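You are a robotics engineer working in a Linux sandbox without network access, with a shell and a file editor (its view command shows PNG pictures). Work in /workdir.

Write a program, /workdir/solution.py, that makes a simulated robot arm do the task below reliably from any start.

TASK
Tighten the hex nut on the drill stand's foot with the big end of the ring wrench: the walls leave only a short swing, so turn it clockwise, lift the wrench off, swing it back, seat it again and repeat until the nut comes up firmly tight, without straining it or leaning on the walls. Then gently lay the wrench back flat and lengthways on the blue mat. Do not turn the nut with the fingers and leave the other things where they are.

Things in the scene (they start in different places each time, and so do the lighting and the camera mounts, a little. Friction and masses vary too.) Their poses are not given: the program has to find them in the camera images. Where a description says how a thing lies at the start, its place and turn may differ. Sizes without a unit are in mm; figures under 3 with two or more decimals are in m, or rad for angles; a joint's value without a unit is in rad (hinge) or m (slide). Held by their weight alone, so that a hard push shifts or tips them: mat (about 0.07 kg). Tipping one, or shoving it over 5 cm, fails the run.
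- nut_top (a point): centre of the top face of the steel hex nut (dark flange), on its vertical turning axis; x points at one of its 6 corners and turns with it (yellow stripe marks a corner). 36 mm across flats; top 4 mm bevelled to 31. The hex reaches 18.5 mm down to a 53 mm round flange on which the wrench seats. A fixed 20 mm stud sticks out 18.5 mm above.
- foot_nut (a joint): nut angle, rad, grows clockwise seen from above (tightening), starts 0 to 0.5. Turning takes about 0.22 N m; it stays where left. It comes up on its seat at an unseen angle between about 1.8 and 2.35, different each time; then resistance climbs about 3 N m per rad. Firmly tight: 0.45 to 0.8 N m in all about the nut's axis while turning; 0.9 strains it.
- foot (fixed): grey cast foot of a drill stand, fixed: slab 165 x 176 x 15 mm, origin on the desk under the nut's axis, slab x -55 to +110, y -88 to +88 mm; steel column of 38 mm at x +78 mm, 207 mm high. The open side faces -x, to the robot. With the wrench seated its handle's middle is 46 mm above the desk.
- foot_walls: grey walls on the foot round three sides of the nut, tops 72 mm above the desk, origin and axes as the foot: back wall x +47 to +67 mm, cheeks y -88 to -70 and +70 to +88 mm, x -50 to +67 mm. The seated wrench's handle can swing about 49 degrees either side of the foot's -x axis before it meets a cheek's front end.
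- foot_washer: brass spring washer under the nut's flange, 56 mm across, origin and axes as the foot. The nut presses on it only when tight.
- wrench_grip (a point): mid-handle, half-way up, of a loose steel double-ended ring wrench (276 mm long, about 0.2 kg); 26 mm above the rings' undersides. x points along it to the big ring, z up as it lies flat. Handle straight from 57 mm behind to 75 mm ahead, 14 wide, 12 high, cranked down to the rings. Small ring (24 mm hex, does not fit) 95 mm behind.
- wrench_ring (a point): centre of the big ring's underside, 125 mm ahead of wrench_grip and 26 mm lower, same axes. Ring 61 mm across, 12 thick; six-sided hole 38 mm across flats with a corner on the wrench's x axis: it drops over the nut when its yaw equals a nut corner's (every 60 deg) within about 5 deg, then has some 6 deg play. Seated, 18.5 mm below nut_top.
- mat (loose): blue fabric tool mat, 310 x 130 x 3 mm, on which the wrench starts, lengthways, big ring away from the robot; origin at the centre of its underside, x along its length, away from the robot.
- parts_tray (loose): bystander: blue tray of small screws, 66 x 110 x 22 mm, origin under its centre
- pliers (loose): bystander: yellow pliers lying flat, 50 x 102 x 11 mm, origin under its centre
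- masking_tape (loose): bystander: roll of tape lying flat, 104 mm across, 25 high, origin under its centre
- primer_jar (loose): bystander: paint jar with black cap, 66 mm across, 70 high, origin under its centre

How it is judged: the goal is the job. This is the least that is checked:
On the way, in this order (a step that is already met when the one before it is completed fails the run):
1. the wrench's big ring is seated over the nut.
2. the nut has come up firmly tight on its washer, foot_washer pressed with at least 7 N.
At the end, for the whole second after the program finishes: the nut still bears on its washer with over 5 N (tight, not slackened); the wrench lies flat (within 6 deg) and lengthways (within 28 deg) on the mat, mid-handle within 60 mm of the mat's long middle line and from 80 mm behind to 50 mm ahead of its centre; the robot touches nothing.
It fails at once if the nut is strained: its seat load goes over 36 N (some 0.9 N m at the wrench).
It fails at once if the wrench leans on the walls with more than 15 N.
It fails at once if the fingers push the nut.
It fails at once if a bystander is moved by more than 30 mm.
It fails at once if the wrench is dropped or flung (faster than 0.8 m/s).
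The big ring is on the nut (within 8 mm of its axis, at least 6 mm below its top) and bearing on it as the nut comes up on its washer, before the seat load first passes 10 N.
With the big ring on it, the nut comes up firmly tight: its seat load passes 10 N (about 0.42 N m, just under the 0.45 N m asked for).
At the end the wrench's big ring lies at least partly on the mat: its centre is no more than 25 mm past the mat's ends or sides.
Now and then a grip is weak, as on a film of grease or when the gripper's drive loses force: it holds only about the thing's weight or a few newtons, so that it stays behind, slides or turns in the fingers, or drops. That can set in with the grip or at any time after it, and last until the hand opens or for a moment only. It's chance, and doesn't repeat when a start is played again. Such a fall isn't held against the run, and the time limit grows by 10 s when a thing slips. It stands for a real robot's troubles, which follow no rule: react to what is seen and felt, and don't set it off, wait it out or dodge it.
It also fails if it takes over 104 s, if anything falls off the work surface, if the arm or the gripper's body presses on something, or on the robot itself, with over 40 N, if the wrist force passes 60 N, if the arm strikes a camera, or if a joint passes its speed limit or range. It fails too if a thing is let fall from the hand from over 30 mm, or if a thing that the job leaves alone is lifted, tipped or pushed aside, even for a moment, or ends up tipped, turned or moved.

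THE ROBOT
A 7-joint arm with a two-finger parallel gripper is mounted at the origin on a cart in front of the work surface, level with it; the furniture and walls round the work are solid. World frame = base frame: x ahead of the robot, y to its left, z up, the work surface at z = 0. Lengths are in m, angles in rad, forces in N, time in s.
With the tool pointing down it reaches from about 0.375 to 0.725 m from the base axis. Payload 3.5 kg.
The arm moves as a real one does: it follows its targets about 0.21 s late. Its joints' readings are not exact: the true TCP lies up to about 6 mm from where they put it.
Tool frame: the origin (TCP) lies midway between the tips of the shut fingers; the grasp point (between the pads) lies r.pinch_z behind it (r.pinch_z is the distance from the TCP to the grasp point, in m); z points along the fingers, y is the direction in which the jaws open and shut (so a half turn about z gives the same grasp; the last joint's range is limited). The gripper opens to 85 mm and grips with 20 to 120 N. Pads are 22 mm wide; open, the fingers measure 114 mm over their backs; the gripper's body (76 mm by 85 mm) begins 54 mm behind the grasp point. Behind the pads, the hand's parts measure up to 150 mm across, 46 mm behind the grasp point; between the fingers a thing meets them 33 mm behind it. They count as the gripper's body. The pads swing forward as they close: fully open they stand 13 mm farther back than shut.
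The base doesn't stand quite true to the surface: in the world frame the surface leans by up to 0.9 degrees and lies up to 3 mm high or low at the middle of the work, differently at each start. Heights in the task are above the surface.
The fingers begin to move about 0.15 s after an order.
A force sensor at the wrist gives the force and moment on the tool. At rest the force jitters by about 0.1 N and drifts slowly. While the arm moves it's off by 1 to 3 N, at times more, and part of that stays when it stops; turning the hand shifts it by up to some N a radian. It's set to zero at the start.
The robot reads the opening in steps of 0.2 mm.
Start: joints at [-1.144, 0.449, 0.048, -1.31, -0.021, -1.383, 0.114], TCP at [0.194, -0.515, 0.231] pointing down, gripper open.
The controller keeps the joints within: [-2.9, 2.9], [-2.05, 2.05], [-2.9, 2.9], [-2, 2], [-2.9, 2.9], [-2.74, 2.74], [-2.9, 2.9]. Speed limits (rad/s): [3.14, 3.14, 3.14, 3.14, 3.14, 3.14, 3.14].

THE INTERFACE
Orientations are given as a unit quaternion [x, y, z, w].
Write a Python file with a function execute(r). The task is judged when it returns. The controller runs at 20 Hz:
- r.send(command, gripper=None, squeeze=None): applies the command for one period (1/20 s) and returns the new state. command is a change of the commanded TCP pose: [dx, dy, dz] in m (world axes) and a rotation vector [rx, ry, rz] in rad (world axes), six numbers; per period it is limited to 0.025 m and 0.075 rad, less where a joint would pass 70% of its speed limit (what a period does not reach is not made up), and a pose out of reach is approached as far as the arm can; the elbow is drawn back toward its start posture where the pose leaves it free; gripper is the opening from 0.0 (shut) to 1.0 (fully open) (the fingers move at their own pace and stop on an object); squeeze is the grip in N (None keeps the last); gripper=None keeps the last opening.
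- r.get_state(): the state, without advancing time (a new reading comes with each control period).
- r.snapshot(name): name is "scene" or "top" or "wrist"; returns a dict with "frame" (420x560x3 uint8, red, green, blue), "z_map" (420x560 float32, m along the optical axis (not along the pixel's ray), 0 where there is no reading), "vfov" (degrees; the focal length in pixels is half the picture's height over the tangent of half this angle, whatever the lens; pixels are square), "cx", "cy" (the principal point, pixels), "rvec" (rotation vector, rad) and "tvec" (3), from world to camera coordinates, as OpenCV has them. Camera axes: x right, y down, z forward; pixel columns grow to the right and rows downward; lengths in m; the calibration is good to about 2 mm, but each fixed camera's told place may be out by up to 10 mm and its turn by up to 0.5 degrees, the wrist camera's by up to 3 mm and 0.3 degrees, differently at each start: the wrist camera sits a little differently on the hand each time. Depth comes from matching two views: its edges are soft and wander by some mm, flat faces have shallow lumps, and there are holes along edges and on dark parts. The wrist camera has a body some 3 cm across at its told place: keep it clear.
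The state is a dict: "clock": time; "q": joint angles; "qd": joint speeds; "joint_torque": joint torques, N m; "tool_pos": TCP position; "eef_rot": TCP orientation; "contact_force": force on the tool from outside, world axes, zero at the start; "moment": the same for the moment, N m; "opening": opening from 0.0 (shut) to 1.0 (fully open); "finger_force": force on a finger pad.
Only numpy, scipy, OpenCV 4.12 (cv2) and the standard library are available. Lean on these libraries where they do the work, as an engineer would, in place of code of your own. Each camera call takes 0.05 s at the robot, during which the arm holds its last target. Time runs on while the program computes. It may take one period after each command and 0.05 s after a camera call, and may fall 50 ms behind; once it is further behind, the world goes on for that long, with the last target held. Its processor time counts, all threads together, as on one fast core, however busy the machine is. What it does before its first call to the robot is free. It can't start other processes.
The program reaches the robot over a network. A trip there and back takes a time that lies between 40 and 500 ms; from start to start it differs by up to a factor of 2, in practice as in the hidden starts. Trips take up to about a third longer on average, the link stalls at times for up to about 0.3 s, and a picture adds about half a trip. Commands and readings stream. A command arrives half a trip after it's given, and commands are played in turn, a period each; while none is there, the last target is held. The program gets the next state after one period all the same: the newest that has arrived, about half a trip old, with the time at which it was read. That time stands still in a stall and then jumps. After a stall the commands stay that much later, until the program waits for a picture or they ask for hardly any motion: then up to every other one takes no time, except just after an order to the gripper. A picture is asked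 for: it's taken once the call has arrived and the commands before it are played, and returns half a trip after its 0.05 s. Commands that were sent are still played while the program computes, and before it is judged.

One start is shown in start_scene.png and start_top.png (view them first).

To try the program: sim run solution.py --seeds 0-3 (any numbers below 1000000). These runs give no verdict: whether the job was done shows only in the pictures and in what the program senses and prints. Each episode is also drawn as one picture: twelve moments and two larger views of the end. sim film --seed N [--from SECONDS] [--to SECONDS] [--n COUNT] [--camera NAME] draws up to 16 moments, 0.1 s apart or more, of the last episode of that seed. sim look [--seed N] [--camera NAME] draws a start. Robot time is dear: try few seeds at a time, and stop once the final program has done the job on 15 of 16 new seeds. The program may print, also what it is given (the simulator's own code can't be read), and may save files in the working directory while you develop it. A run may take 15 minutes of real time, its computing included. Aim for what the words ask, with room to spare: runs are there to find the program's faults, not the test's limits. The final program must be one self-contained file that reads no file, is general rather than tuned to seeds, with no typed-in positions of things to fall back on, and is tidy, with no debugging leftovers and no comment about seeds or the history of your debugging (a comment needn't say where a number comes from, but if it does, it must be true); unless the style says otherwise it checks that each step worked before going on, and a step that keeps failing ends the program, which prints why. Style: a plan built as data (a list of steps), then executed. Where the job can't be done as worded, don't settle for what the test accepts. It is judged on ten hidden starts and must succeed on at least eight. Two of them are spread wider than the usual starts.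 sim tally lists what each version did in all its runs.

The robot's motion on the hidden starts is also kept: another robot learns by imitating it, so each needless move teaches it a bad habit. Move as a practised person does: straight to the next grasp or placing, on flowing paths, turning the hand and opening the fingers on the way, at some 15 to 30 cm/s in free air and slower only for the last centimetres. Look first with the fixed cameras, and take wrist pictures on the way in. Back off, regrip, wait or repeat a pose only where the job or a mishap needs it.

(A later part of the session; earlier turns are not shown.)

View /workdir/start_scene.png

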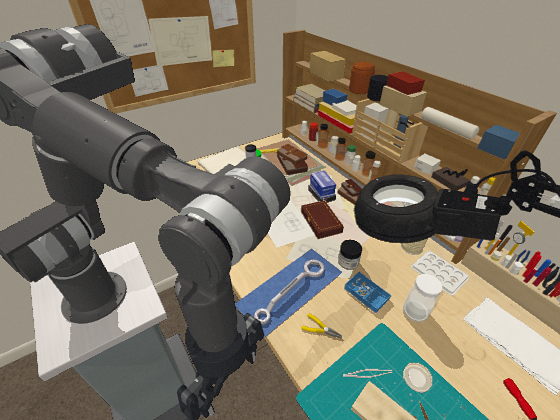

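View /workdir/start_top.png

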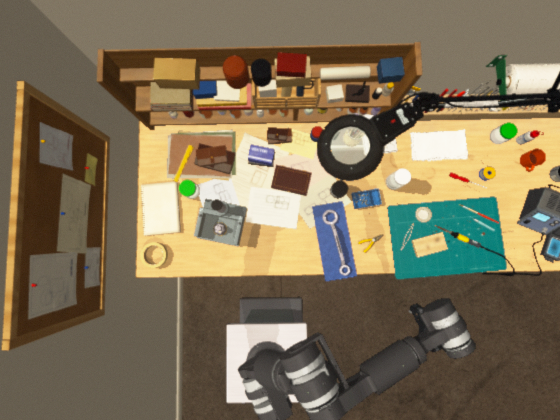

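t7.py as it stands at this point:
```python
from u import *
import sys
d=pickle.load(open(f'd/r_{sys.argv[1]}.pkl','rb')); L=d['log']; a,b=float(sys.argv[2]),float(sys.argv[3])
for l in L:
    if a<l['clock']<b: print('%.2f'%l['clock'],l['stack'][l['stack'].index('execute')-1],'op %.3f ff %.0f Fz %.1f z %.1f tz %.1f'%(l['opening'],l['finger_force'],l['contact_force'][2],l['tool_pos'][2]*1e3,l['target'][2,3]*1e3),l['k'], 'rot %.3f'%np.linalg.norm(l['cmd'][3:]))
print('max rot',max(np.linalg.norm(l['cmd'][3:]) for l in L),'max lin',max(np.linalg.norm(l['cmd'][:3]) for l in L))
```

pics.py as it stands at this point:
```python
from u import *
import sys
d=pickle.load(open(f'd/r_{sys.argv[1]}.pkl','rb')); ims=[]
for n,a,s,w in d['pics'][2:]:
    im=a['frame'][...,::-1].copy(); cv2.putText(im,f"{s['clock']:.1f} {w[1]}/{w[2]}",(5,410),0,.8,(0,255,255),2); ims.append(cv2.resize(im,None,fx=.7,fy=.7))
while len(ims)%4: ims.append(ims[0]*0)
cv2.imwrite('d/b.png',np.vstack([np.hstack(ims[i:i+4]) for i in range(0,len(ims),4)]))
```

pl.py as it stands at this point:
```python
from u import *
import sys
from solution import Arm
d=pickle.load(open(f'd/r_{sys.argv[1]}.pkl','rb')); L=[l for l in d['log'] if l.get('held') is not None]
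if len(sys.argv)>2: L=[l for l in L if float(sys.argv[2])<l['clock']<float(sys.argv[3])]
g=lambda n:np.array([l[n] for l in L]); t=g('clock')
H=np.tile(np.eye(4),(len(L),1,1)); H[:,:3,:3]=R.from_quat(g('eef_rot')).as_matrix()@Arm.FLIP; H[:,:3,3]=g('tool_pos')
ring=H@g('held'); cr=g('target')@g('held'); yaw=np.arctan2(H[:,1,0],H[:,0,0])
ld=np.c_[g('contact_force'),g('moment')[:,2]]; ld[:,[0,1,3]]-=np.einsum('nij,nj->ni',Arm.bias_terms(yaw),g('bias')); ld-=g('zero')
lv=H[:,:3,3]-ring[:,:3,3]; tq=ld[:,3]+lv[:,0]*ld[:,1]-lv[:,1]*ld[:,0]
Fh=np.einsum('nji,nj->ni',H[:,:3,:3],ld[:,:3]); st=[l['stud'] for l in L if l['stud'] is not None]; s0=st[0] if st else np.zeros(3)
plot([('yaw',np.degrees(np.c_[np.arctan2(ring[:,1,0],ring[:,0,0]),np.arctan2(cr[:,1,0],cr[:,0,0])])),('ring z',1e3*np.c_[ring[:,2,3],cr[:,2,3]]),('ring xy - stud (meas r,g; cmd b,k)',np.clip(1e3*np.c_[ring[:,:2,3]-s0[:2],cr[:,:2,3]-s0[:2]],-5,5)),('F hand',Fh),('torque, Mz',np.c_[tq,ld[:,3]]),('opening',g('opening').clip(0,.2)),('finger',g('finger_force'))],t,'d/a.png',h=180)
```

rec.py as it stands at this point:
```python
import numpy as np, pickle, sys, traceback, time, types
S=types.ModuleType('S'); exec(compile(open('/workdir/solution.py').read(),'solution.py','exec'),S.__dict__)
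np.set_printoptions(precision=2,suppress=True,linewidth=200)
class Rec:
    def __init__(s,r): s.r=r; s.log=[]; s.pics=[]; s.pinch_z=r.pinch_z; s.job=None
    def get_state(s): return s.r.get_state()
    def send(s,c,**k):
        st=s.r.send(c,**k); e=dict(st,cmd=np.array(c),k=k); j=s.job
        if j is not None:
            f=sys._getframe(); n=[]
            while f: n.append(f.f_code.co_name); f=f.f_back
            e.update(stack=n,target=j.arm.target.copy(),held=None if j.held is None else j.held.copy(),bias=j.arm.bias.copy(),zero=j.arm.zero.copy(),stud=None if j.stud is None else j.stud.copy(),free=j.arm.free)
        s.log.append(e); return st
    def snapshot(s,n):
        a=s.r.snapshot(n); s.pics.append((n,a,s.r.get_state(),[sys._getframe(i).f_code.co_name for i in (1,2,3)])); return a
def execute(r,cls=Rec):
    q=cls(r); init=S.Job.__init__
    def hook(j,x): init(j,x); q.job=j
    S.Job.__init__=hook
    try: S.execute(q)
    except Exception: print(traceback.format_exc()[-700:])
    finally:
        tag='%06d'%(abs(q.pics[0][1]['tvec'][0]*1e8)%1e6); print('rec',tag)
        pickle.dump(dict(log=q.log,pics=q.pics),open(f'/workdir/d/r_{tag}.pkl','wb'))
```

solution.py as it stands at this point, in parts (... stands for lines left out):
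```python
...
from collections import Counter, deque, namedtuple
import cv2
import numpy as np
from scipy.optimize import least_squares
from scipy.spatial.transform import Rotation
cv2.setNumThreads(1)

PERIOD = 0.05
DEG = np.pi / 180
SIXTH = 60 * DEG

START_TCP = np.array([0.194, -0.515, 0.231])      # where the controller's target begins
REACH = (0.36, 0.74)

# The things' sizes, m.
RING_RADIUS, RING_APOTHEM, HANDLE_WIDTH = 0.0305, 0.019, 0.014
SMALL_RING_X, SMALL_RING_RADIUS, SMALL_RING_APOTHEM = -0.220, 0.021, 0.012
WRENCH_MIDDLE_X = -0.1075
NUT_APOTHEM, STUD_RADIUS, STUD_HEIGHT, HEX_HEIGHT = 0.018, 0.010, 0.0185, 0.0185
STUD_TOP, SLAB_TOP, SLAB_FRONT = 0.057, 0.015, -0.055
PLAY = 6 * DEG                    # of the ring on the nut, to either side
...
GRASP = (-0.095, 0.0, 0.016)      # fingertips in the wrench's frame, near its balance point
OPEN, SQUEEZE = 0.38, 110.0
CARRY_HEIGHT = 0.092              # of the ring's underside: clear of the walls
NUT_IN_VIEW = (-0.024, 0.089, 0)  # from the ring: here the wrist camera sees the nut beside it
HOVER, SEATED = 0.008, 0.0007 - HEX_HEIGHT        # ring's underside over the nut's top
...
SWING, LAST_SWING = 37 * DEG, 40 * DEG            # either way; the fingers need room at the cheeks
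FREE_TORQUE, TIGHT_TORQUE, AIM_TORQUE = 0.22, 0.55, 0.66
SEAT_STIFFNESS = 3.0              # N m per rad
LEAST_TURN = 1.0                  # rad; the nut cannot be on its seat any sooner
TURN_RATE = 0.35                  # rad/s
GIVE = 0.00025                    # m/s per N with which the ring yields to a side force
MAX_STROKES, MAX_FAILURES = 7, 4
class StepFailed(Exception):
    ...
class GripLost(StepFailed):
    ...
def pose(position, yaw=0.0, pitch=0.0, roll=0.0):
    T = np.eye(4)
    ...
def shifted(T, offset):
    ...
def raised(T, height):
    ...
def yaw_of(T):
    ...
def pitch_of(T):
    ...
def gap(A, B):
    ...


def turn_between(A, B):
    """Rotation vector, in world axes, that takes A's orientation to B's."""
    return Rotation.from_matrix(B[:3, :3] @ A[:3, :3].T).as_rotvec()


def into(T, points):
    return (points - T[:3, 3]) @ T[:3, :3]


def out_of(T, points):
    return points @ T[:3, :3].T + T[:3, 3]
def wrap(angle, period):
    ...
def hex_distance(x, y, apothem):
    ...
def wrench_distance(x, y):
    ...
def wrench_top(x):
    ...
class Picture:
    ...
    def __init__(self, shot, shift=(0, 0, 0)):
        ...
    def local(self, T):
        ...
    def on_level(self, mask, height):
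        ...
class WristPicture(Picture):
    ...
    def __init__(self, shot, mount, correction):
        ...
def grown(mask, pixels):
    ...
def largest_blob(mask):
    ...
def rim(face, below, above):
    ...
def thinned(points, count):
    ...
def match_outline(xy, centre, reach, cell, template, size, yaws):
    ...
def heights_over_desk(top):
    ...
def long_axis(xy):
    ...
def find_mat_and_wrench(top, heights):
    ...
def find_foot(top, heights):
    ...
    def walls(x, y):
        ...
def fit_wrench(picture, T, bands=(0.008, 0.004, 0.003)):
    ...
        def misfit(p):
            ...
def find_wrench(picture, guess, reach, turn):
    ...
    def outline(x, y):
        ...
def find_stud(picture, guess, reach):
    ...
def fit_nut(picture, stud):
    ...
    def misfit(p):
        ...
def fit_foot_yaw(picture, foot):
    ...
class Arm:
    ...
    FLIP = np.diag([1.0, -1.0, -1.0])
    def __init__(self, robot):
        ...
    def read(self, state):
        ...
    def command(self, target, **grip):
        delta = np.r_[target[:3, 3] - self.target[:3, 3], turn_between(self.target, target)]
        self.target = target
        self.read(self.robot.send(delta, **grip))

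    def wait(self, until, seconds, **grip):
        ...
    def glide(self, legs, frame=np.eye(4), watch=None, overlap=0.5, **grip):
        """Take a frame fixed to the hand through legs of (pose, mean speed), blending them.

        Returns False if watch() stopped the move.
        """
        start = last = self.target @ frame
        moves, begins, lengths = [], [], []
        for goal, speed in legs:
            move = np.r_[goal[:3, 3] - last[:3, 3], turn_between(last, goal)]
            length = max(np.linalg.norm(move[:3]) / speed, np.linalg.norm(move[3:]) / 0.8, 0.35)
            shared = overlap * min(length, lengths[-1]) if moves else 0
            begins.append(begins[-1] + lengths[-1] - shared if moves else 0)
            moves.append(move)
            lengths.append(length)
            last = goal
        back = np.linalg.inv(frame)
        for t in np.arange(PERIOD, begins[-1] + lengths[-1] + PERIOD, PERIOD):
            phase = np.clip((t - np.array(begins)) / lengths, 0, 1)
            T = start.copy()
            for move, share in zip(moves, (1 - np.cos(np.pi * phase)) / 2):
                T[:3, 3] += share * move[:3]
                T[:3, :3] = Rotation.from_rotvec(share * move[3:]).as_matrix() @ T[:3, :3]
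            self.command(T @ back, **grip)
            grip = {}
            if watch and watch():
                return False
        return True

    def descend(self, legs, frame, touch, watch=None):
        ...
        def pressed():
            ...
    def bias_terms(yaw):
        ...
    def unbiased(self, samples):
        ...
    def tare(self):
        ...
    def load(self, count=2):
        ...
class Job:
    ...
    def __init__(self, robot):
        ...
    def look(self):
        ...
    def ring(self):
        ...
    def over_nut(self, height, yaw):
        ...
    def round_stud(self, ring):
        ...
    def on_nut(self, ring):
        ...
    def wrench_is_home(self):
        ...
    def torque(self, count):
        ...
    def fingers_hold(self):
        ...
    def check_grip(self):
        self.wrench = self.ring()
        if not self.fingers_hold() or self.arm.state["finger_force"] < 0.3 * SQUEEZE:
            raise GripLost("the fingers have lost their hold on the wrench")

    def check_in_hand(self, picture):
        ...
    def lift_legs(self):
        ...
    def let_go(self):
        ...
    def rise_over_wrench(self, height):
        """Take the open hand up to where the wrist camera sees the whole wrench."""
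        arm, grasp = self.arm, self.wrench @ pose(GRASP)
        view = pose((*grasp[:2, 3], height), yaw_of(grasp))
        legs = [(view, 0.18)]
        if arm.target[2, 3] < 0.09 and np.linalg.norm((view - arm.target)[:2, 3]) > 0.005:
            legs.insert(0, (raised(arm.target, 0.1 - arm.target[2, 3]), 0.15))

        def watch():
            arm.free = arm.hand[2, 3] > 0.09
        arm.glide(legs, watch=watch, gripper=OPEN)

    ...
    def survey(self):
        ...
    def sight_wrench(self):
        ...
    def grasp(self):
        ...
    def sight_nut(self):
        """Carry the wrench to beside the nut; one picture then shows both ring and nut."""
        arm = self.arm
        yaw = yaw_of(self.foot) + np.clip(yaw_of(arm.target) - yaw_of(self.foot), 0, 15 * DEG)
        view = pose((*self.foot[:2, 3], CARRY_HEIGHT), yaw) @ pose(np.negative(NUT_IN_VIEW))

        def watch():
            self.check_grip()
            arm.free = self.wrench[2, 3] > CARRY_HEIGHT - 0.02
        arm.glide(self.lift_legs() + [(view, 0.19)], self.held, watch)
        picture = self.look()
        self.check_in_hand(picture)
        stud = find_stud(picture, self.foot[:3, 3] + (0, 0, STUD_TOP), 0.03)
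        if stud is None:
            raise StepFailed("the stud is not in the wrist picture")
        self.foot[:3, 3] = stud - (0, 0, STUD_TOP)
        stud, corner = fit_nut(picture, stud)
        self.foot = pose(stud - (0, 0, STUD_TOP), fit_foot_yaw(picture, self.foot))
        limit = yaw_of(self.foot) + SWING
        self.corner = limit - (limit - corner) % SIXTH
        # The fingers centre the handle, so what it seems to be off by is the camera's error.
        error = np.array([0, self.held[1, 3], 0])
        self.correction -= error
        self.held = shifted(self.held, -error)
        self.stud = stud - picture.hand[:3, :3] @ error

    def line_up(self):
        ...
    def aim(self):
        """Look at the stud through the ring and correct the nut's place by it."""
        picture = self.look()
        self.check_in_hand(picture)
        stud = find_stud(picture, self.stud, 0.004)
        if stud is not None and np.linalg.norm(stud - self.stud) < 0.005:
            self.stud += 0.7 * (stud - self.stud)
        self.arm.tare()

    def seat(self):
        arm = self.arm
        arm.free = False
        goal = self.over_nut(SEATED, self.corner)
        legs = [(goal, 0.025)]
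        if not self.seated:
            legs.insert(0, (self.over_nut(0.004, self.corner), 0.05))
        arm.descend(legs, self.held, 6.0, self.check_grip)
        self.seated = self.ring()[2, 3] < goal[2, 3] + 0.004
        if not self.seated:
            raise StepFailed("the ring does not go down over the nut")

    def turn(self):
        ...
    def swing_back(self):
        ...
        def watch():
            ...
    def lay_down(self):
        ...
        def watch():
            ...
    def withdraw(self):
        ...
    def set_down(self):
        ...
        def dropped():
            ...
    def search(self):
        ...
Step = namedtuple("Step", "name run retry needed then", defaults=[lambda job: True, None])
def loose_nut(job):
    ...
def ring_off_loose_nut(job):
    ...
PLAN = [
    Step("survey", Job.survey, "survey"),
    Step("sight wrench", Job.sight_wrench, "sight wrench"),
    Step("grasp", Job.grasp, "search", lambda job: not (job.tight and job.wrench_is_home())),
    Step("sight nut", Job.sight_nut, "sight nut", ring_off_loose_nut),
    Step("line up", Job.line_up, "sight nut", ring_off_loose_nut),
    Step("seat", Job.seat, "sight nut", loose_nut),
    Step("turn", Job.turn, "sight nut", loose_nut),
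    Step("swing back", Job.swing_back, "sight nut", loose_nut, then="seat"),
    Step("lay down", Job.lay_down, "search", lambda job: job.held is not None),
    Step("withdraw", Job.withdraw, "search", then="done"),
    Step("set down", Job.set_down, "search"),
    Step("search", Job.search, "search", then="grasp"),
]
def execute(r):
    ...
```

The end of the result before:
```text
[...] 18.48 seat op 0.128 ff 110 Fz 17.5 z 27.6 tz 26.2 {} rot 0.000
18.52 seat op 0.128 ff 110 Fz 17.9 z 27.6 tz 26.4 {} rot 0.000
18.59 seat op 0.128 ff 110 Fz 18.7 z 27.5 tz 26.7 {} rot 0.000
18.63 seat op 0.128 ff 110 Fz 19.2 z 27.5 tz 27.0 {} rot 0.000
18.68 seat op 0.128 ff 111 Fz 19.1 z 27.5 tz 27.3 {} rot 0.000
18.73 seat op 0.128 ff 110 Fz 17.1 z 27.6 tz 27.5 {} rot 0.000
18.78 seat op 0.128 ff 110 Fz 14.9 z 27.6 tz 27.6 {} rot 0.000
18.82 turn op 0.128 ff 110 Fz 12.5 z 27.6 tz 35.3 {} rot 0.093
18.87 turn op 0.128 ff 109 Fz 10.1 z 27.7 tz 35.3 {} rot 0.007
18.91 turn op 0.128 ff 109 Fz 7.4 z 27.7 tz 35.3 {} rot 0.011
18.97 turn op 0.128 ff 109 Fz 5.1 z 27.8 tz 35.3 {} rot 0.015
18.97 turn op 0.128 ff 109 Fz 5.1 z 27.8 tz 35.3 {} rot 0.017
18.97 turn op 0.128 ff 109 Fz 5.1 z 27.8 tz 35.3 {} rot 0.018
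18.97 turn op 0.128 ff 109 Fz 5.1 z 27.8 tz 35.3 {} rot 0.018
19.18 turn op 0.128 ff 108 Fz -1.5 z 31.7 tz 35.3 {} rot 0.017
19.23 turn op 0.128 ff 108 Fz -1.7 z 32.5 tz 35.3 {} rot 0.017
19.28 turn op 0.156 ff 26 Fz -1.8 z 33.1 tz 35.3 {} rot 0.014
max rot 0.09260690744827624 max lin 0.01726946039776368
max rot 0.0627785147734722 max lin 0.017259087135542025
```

```bash
cd /workdir; python3 - <<'E'
s=open('solution.py').read()
def rp(a,b):
    global s
    assert s.count(a)==1,a
    s=s.replace(a,b)
rp('''        delta = np.r_[target[:3, 3] - self.target[:3, 3], turn_between(self.target, target)]
        self.target = target
        self.read(self.robot.send(delta, **grip))
''','''        """One period toward a target, within the controller's limits so that none of it is lost."""
        delta = np.r_[target[:3, 3] - self.target[:3, 3], turn_between(self.target, target)]
        delta /= max(1, np.linalg.norm(delta[:3]) / 0.022, np.linalg.norm(delta[3:]) / 0.068)
        self.target = moved(self.target, delta)
        self.read(self.robot.send(delta, **grip))
''')
rp('''def into(T, points):''','''def moved(T, delta):
    """T after a shift and a turn about its own origin, both in world axes."""
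    T = shifted(T, delta[:3])
    T[:3, :3] = Rotation.from_rotvec(delta[3:]).as_matrix() @ T[:3, :3]
    return T


def into(T, points):''')
rp('''            T = start.copy()
''','''            T = start
''')
rp('''                T[:3, 3] += share * move[:3]
                T[:3, :3] = Rotation.from_rotvec(share * move[3:]).as_matrix() @ T[:3, :3]
''','''                T = moved(T, share * move)
''')
rp('< 0.3 * SQUEEZE','< 0.6 * SQUEEZE')
rp('REACH = (0.36, 0.74)','REACH = (0.375, 0.725)')
rp('''        legs = [(goal, 0.025)]
        if not self.seated:
            legs.insert(0, (self.over_nut(0.004, self.corner), 0.05))
        arm.descend(legs, self.held, 6.0, self.check_grip)
''','''        if self.seated:                   # taken up again on the nut: it only needs levelling
            arm.glide([(goal, 0.005)], self.held, self.check_grip)
        else:
            legs = [(self.over_nut(0.004, self.corner), 0.05), (goal, 0.025)]
            arm.descend(legs, self.held, 5.0, self.check_grip)
''')
rp('''        picture = self.look()
        self.check_in_hand(picture)
        stud = find_stud(picture, self.foot''','''        arm.wait(lambda: gap(arm.hand, arm.target) < 0.045, 0.5)
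        picture = self.look()
        self.check_in_hand(picture)
        stud = find_stud(picture, self.foot''')
rp('''        view = pose((*grasp[:2, 3], height), yaw_of(grasp))
''','''        radius = np.hypot(*grasp[:2, 3])
        place = grasp[:2, 3] * np.clip(radius, REACH[0] + 0.02, REACH[1] - 0.05) / radius
        view = pose((*place, height), yaw_of(grasp))
''')
open('solution.py','w').write(s)
E
cat > inj_base.py <<'E'
exec(open('/workdir/rec.py').read().replace('def execute(r,cls=Rec)','def run(r,cls=Rec)'))
class Inj(Rec):
    fake=False; done=False
    def send(s,c,**k):
        f=sys._getframe(); n=[]
        while f: n.append(f.f_code.co_name); f=f.f_back
        j=s.job
        if 'gripper' in k: s.fake=False
        if not s.done and j is not None and j.held is not None:
            w=WHEN(j,n)
            if w=='mis': s.done=True
            elif w: s.done=True; s.fake=True; k=dict(gripper=0.3); print('drop at',j.arm.state['clock'],j.ring()[:3,3]*1e3)
        st=Rec.send(s,c,**k)
        if s.fake and st['opening']>0.18: st=dict(st,opening=0.0)
        return st
def execute(r): run(r,Inj)
E
mk(){ (cat inj_base.py; echo "$2") > inj_$1.py; }
mk a "WHEN=lambda j,n:'sight_nut' in n and j.ring()[1,3]>-0.17"
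mk b "WHEN=lambda j,n:'line_up' in n and j.ring()[1,3]>j.stud[1]-0.09"
mk c "WHEN=lambda j,n:'swing_back' in n and S.yaw_of(j.arm.target)>j.corner+0.45"
mk d "WHEN=lambda j,n:'lay_down' in n and j.ring()[2,3]>0.08"
mk e "def WHEN(j,n):
    if 'line_up' in n: j.corner-=0.3; return 'mis'"
i=6; for m in a b c d e; do sim run inj_$m.py --seeds $i; i=$((i+1)); done
```

```text
seed 6: stopped at 7.61 s: the force at the wrist passed 60 N (7.61 s, 0.15 s of it while the program computed)
  peaks (forces smoothed over 0.04 s; joint_speed as a share of its limit): {'wrist_N': 62.31, 'joint_speed': 0.19}
  printed:
    drop at 5.2333 [ 582.16 -160.5    91.3 ]
    5.6 s, sight nut: the fingers have lost their hold on the wrench
    rec 726285
seed 6 drawn, picture: /workdir/pics/film_11_6.png
1 run
seed 7: stopped at 9.59 s: the force at the wrist passed 60 N (9.59 s, 0.3 s of it while the program computed)
  peaks (forces smoothed over 0.04 s; joint_speed as a share of its limit): {'wrist_N': 64.74, 'joint_speed': 0.53}
  printed:
    drop at 6.6833 [615.22 100.86  92.57]
    7.0 s, line up: the fingers have lost their hold on the wrench
    rec 550502
seed 7 drawn, picture: /workdir/pics/film_12_7.png
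1 run
seed 8: ran (36.23 s, 0.49 s of it while the program computed)
  peaks (forces smoothed over 0.04 s; joint_speed as a share of its limit): {'wrist_N': 17.5, 'joint_speed': 0.42}
  printed:
    drop at 15.3083 [576.96 202.81  39.41]
    15.9 s, swing back: the fingers have lost their hold on the wrench
    Done: the nut is tight after 2 strokes and the wrench is back on the mat.
    rec 485493
seed 8 drawn, picture: /workdir/pics/film_13_8.png
1 run
seed 9: ran (51.67 s, 1.81 s of it while the program computed)
  peaks (forces smoothed over 0.04 s; joint_speed as a share of its limit): {'wrist_N': 15.56, 'joint_speed': 0.42}
  printed:
    drop at 28.7333 [565.84 121.16  80.12]
    29.1 s, lay down: the fingers have lost their hold on the wrench
    33.9 s, grasp: the fingers have not closed on the handle
    38.0 s, grasp: the fingers have not closed on the handle
    44.1 s, grasp: the fingers have not closed on the handle
    50.2 s, grasp: the fingers have not closed on the handle
    Giving up: 'grasp' keeps failing.
    rec 755368
seed 9 drawn, picture: /workdir/pics/film_14_9.png
1 run
seed 10: ran (42.1 s, 0.61 s of it while the program computed)
  peaks (forces smoothed over 0.04 s; joint_speed as a share of its limit): {'wrist_N': 29.99, 'joint_speed': 0.44}
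  printed:
    9.7 s, turn: the wrench is pushing against something
    10.7 s, sight nut: the wrench has moved in the fingers
    Done: the nut is tight after 3 strokes and the wrench is back on the mat.
    rec 950629
seed 10 drawn, picture: /workdir/pics/film_15_10.png
1 run
```

```bash
cd /workdir; python3 t7.py 726285 5.2 8 | awk 'NR%3==0'; echo; python3 t7.py 550502 6.6 10| awk 'NR%3==0'; python3 pics.py 726285; cp d/b.png d/b1.png; python3 pics.py 550502; cp d/b.png d/b2.png; python3 pics.py 755368; python3 -c "
import cv2,numpy as np
cv2.imwrite('d/c.png',np.vstack([cv2.imread(f'd/{n}.png') for n in ('b1','b2','b')]))"; python3 pl.py 950629 7 13
```

View /workdir/d/c.png

View /workdir/d/a.png

```text
5.34 sight_nut op 0.126 ff 108 Fz -3.8 z 110.2 tz 109.3 {} rot 0.001
5.50 sight_nut op 0.126 ff 108 Fz -1.1 z 110.3 tz 109.2 {} rot 0.001
5.88 set_down op 0.299 ff 0 Fz 0.0 z 110.1 tz 109.1 {} rot 0.000
6.03 search op 0.299 ff 0 Fz -0.1 z 109.7 tz 114.9 {} rot 0.006
6.17 search op 0.356 ff 0 Fz 0.1 z 109.7 tz 134.2 {} rot 0.008
6.62 grasp op 0.380 ff 0 Fz -0.0 z 137.9 tz 137.9 {} rot 0.002
6.78 grasp op 0.380 ff 0 Fz 0.3 z 139.6 tz 110.9 {} rot 0.012
6.93 grasp op 0.380 ff 0 Fz 2.3 z 134.8 tz 72.2 {} rot 0.012
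7.07 grasp op 0.380 ff 0 Fz 1.2 z 112.4 tz 42.9 {} rot 0.002
7.22 grasp op 0.380 ff 0 Fz -0.9 z 78.0 tz 27.1 {} rot 0.000
7.38 grasp op 0.380 ff 0 Fz -0.0 z 50.4 tz 19.5 {} rot 0.000
7.52 grasp op 0.380 ff 2 Fz 4.5 z 33.0 tz 19.5 {} rot 0.000

6.79 line_up op 0.128 ff 108 Fz -2.0 z 110.0 tz 109.7 {} rot 0.027
6.93 line_up op 0.128 ff 108 Fz -2.0 z 110.0 tz 110.0 {} rot 0.047
7.33 set_down op 0.299 ff 0 Fz -0.2 z 109.7 tz 110.1 {'gripper': 0.38} rot 0.000
7.49 search op 0.299 ff 0 Fz -0.1 z 110.0 tz 121.7 {} rot 0.054
7.63 search op 0.366 ff 0 Fz -0.3 z 110.4 tz 138.5 {} rot 0.037
8.22 grasp op 0.380 ff 0 Fz -0.1 z 139.4 tz 136.2 {} rot 0.013
8.37 grasp op 0.380 ff 0 Fz -0.5 z 139.9 tz 117.6 {} rot 0.036
8.52 grasp op 0.380 ff 0 Fz 0.7 z 136.3 tz 89.2 {} rot 0.047
8.64 grasp op 0.380 ff 0 Fz 0.5 z 123.8 tz 59.8 {} rot 0.044
8.81 grasp op 0.380 ff 0 Fz -0.1 z 97.3 tz 37.2 {} rot 0.026
8.97 grasp op 0.380 ff 0 Fz -0.8 z 69.6 tz 19.5 {} rot 0.002
9.12 grasp op 0.380 ff 0 Fz -3.0 z 40.4 tz 5.9 {} rot 0.000
9.25 grasp op 0.380 ff 0 Fz -2.1 z 25.3 tz 1.0 {} rot 0.000
9.41 grasp op 0.380 ff 0 Fz -1.3 z 13.4 tz 1.0 {} rot 0.000
max rot 0.059625350125311054 max lin 0.017273657658592127
```

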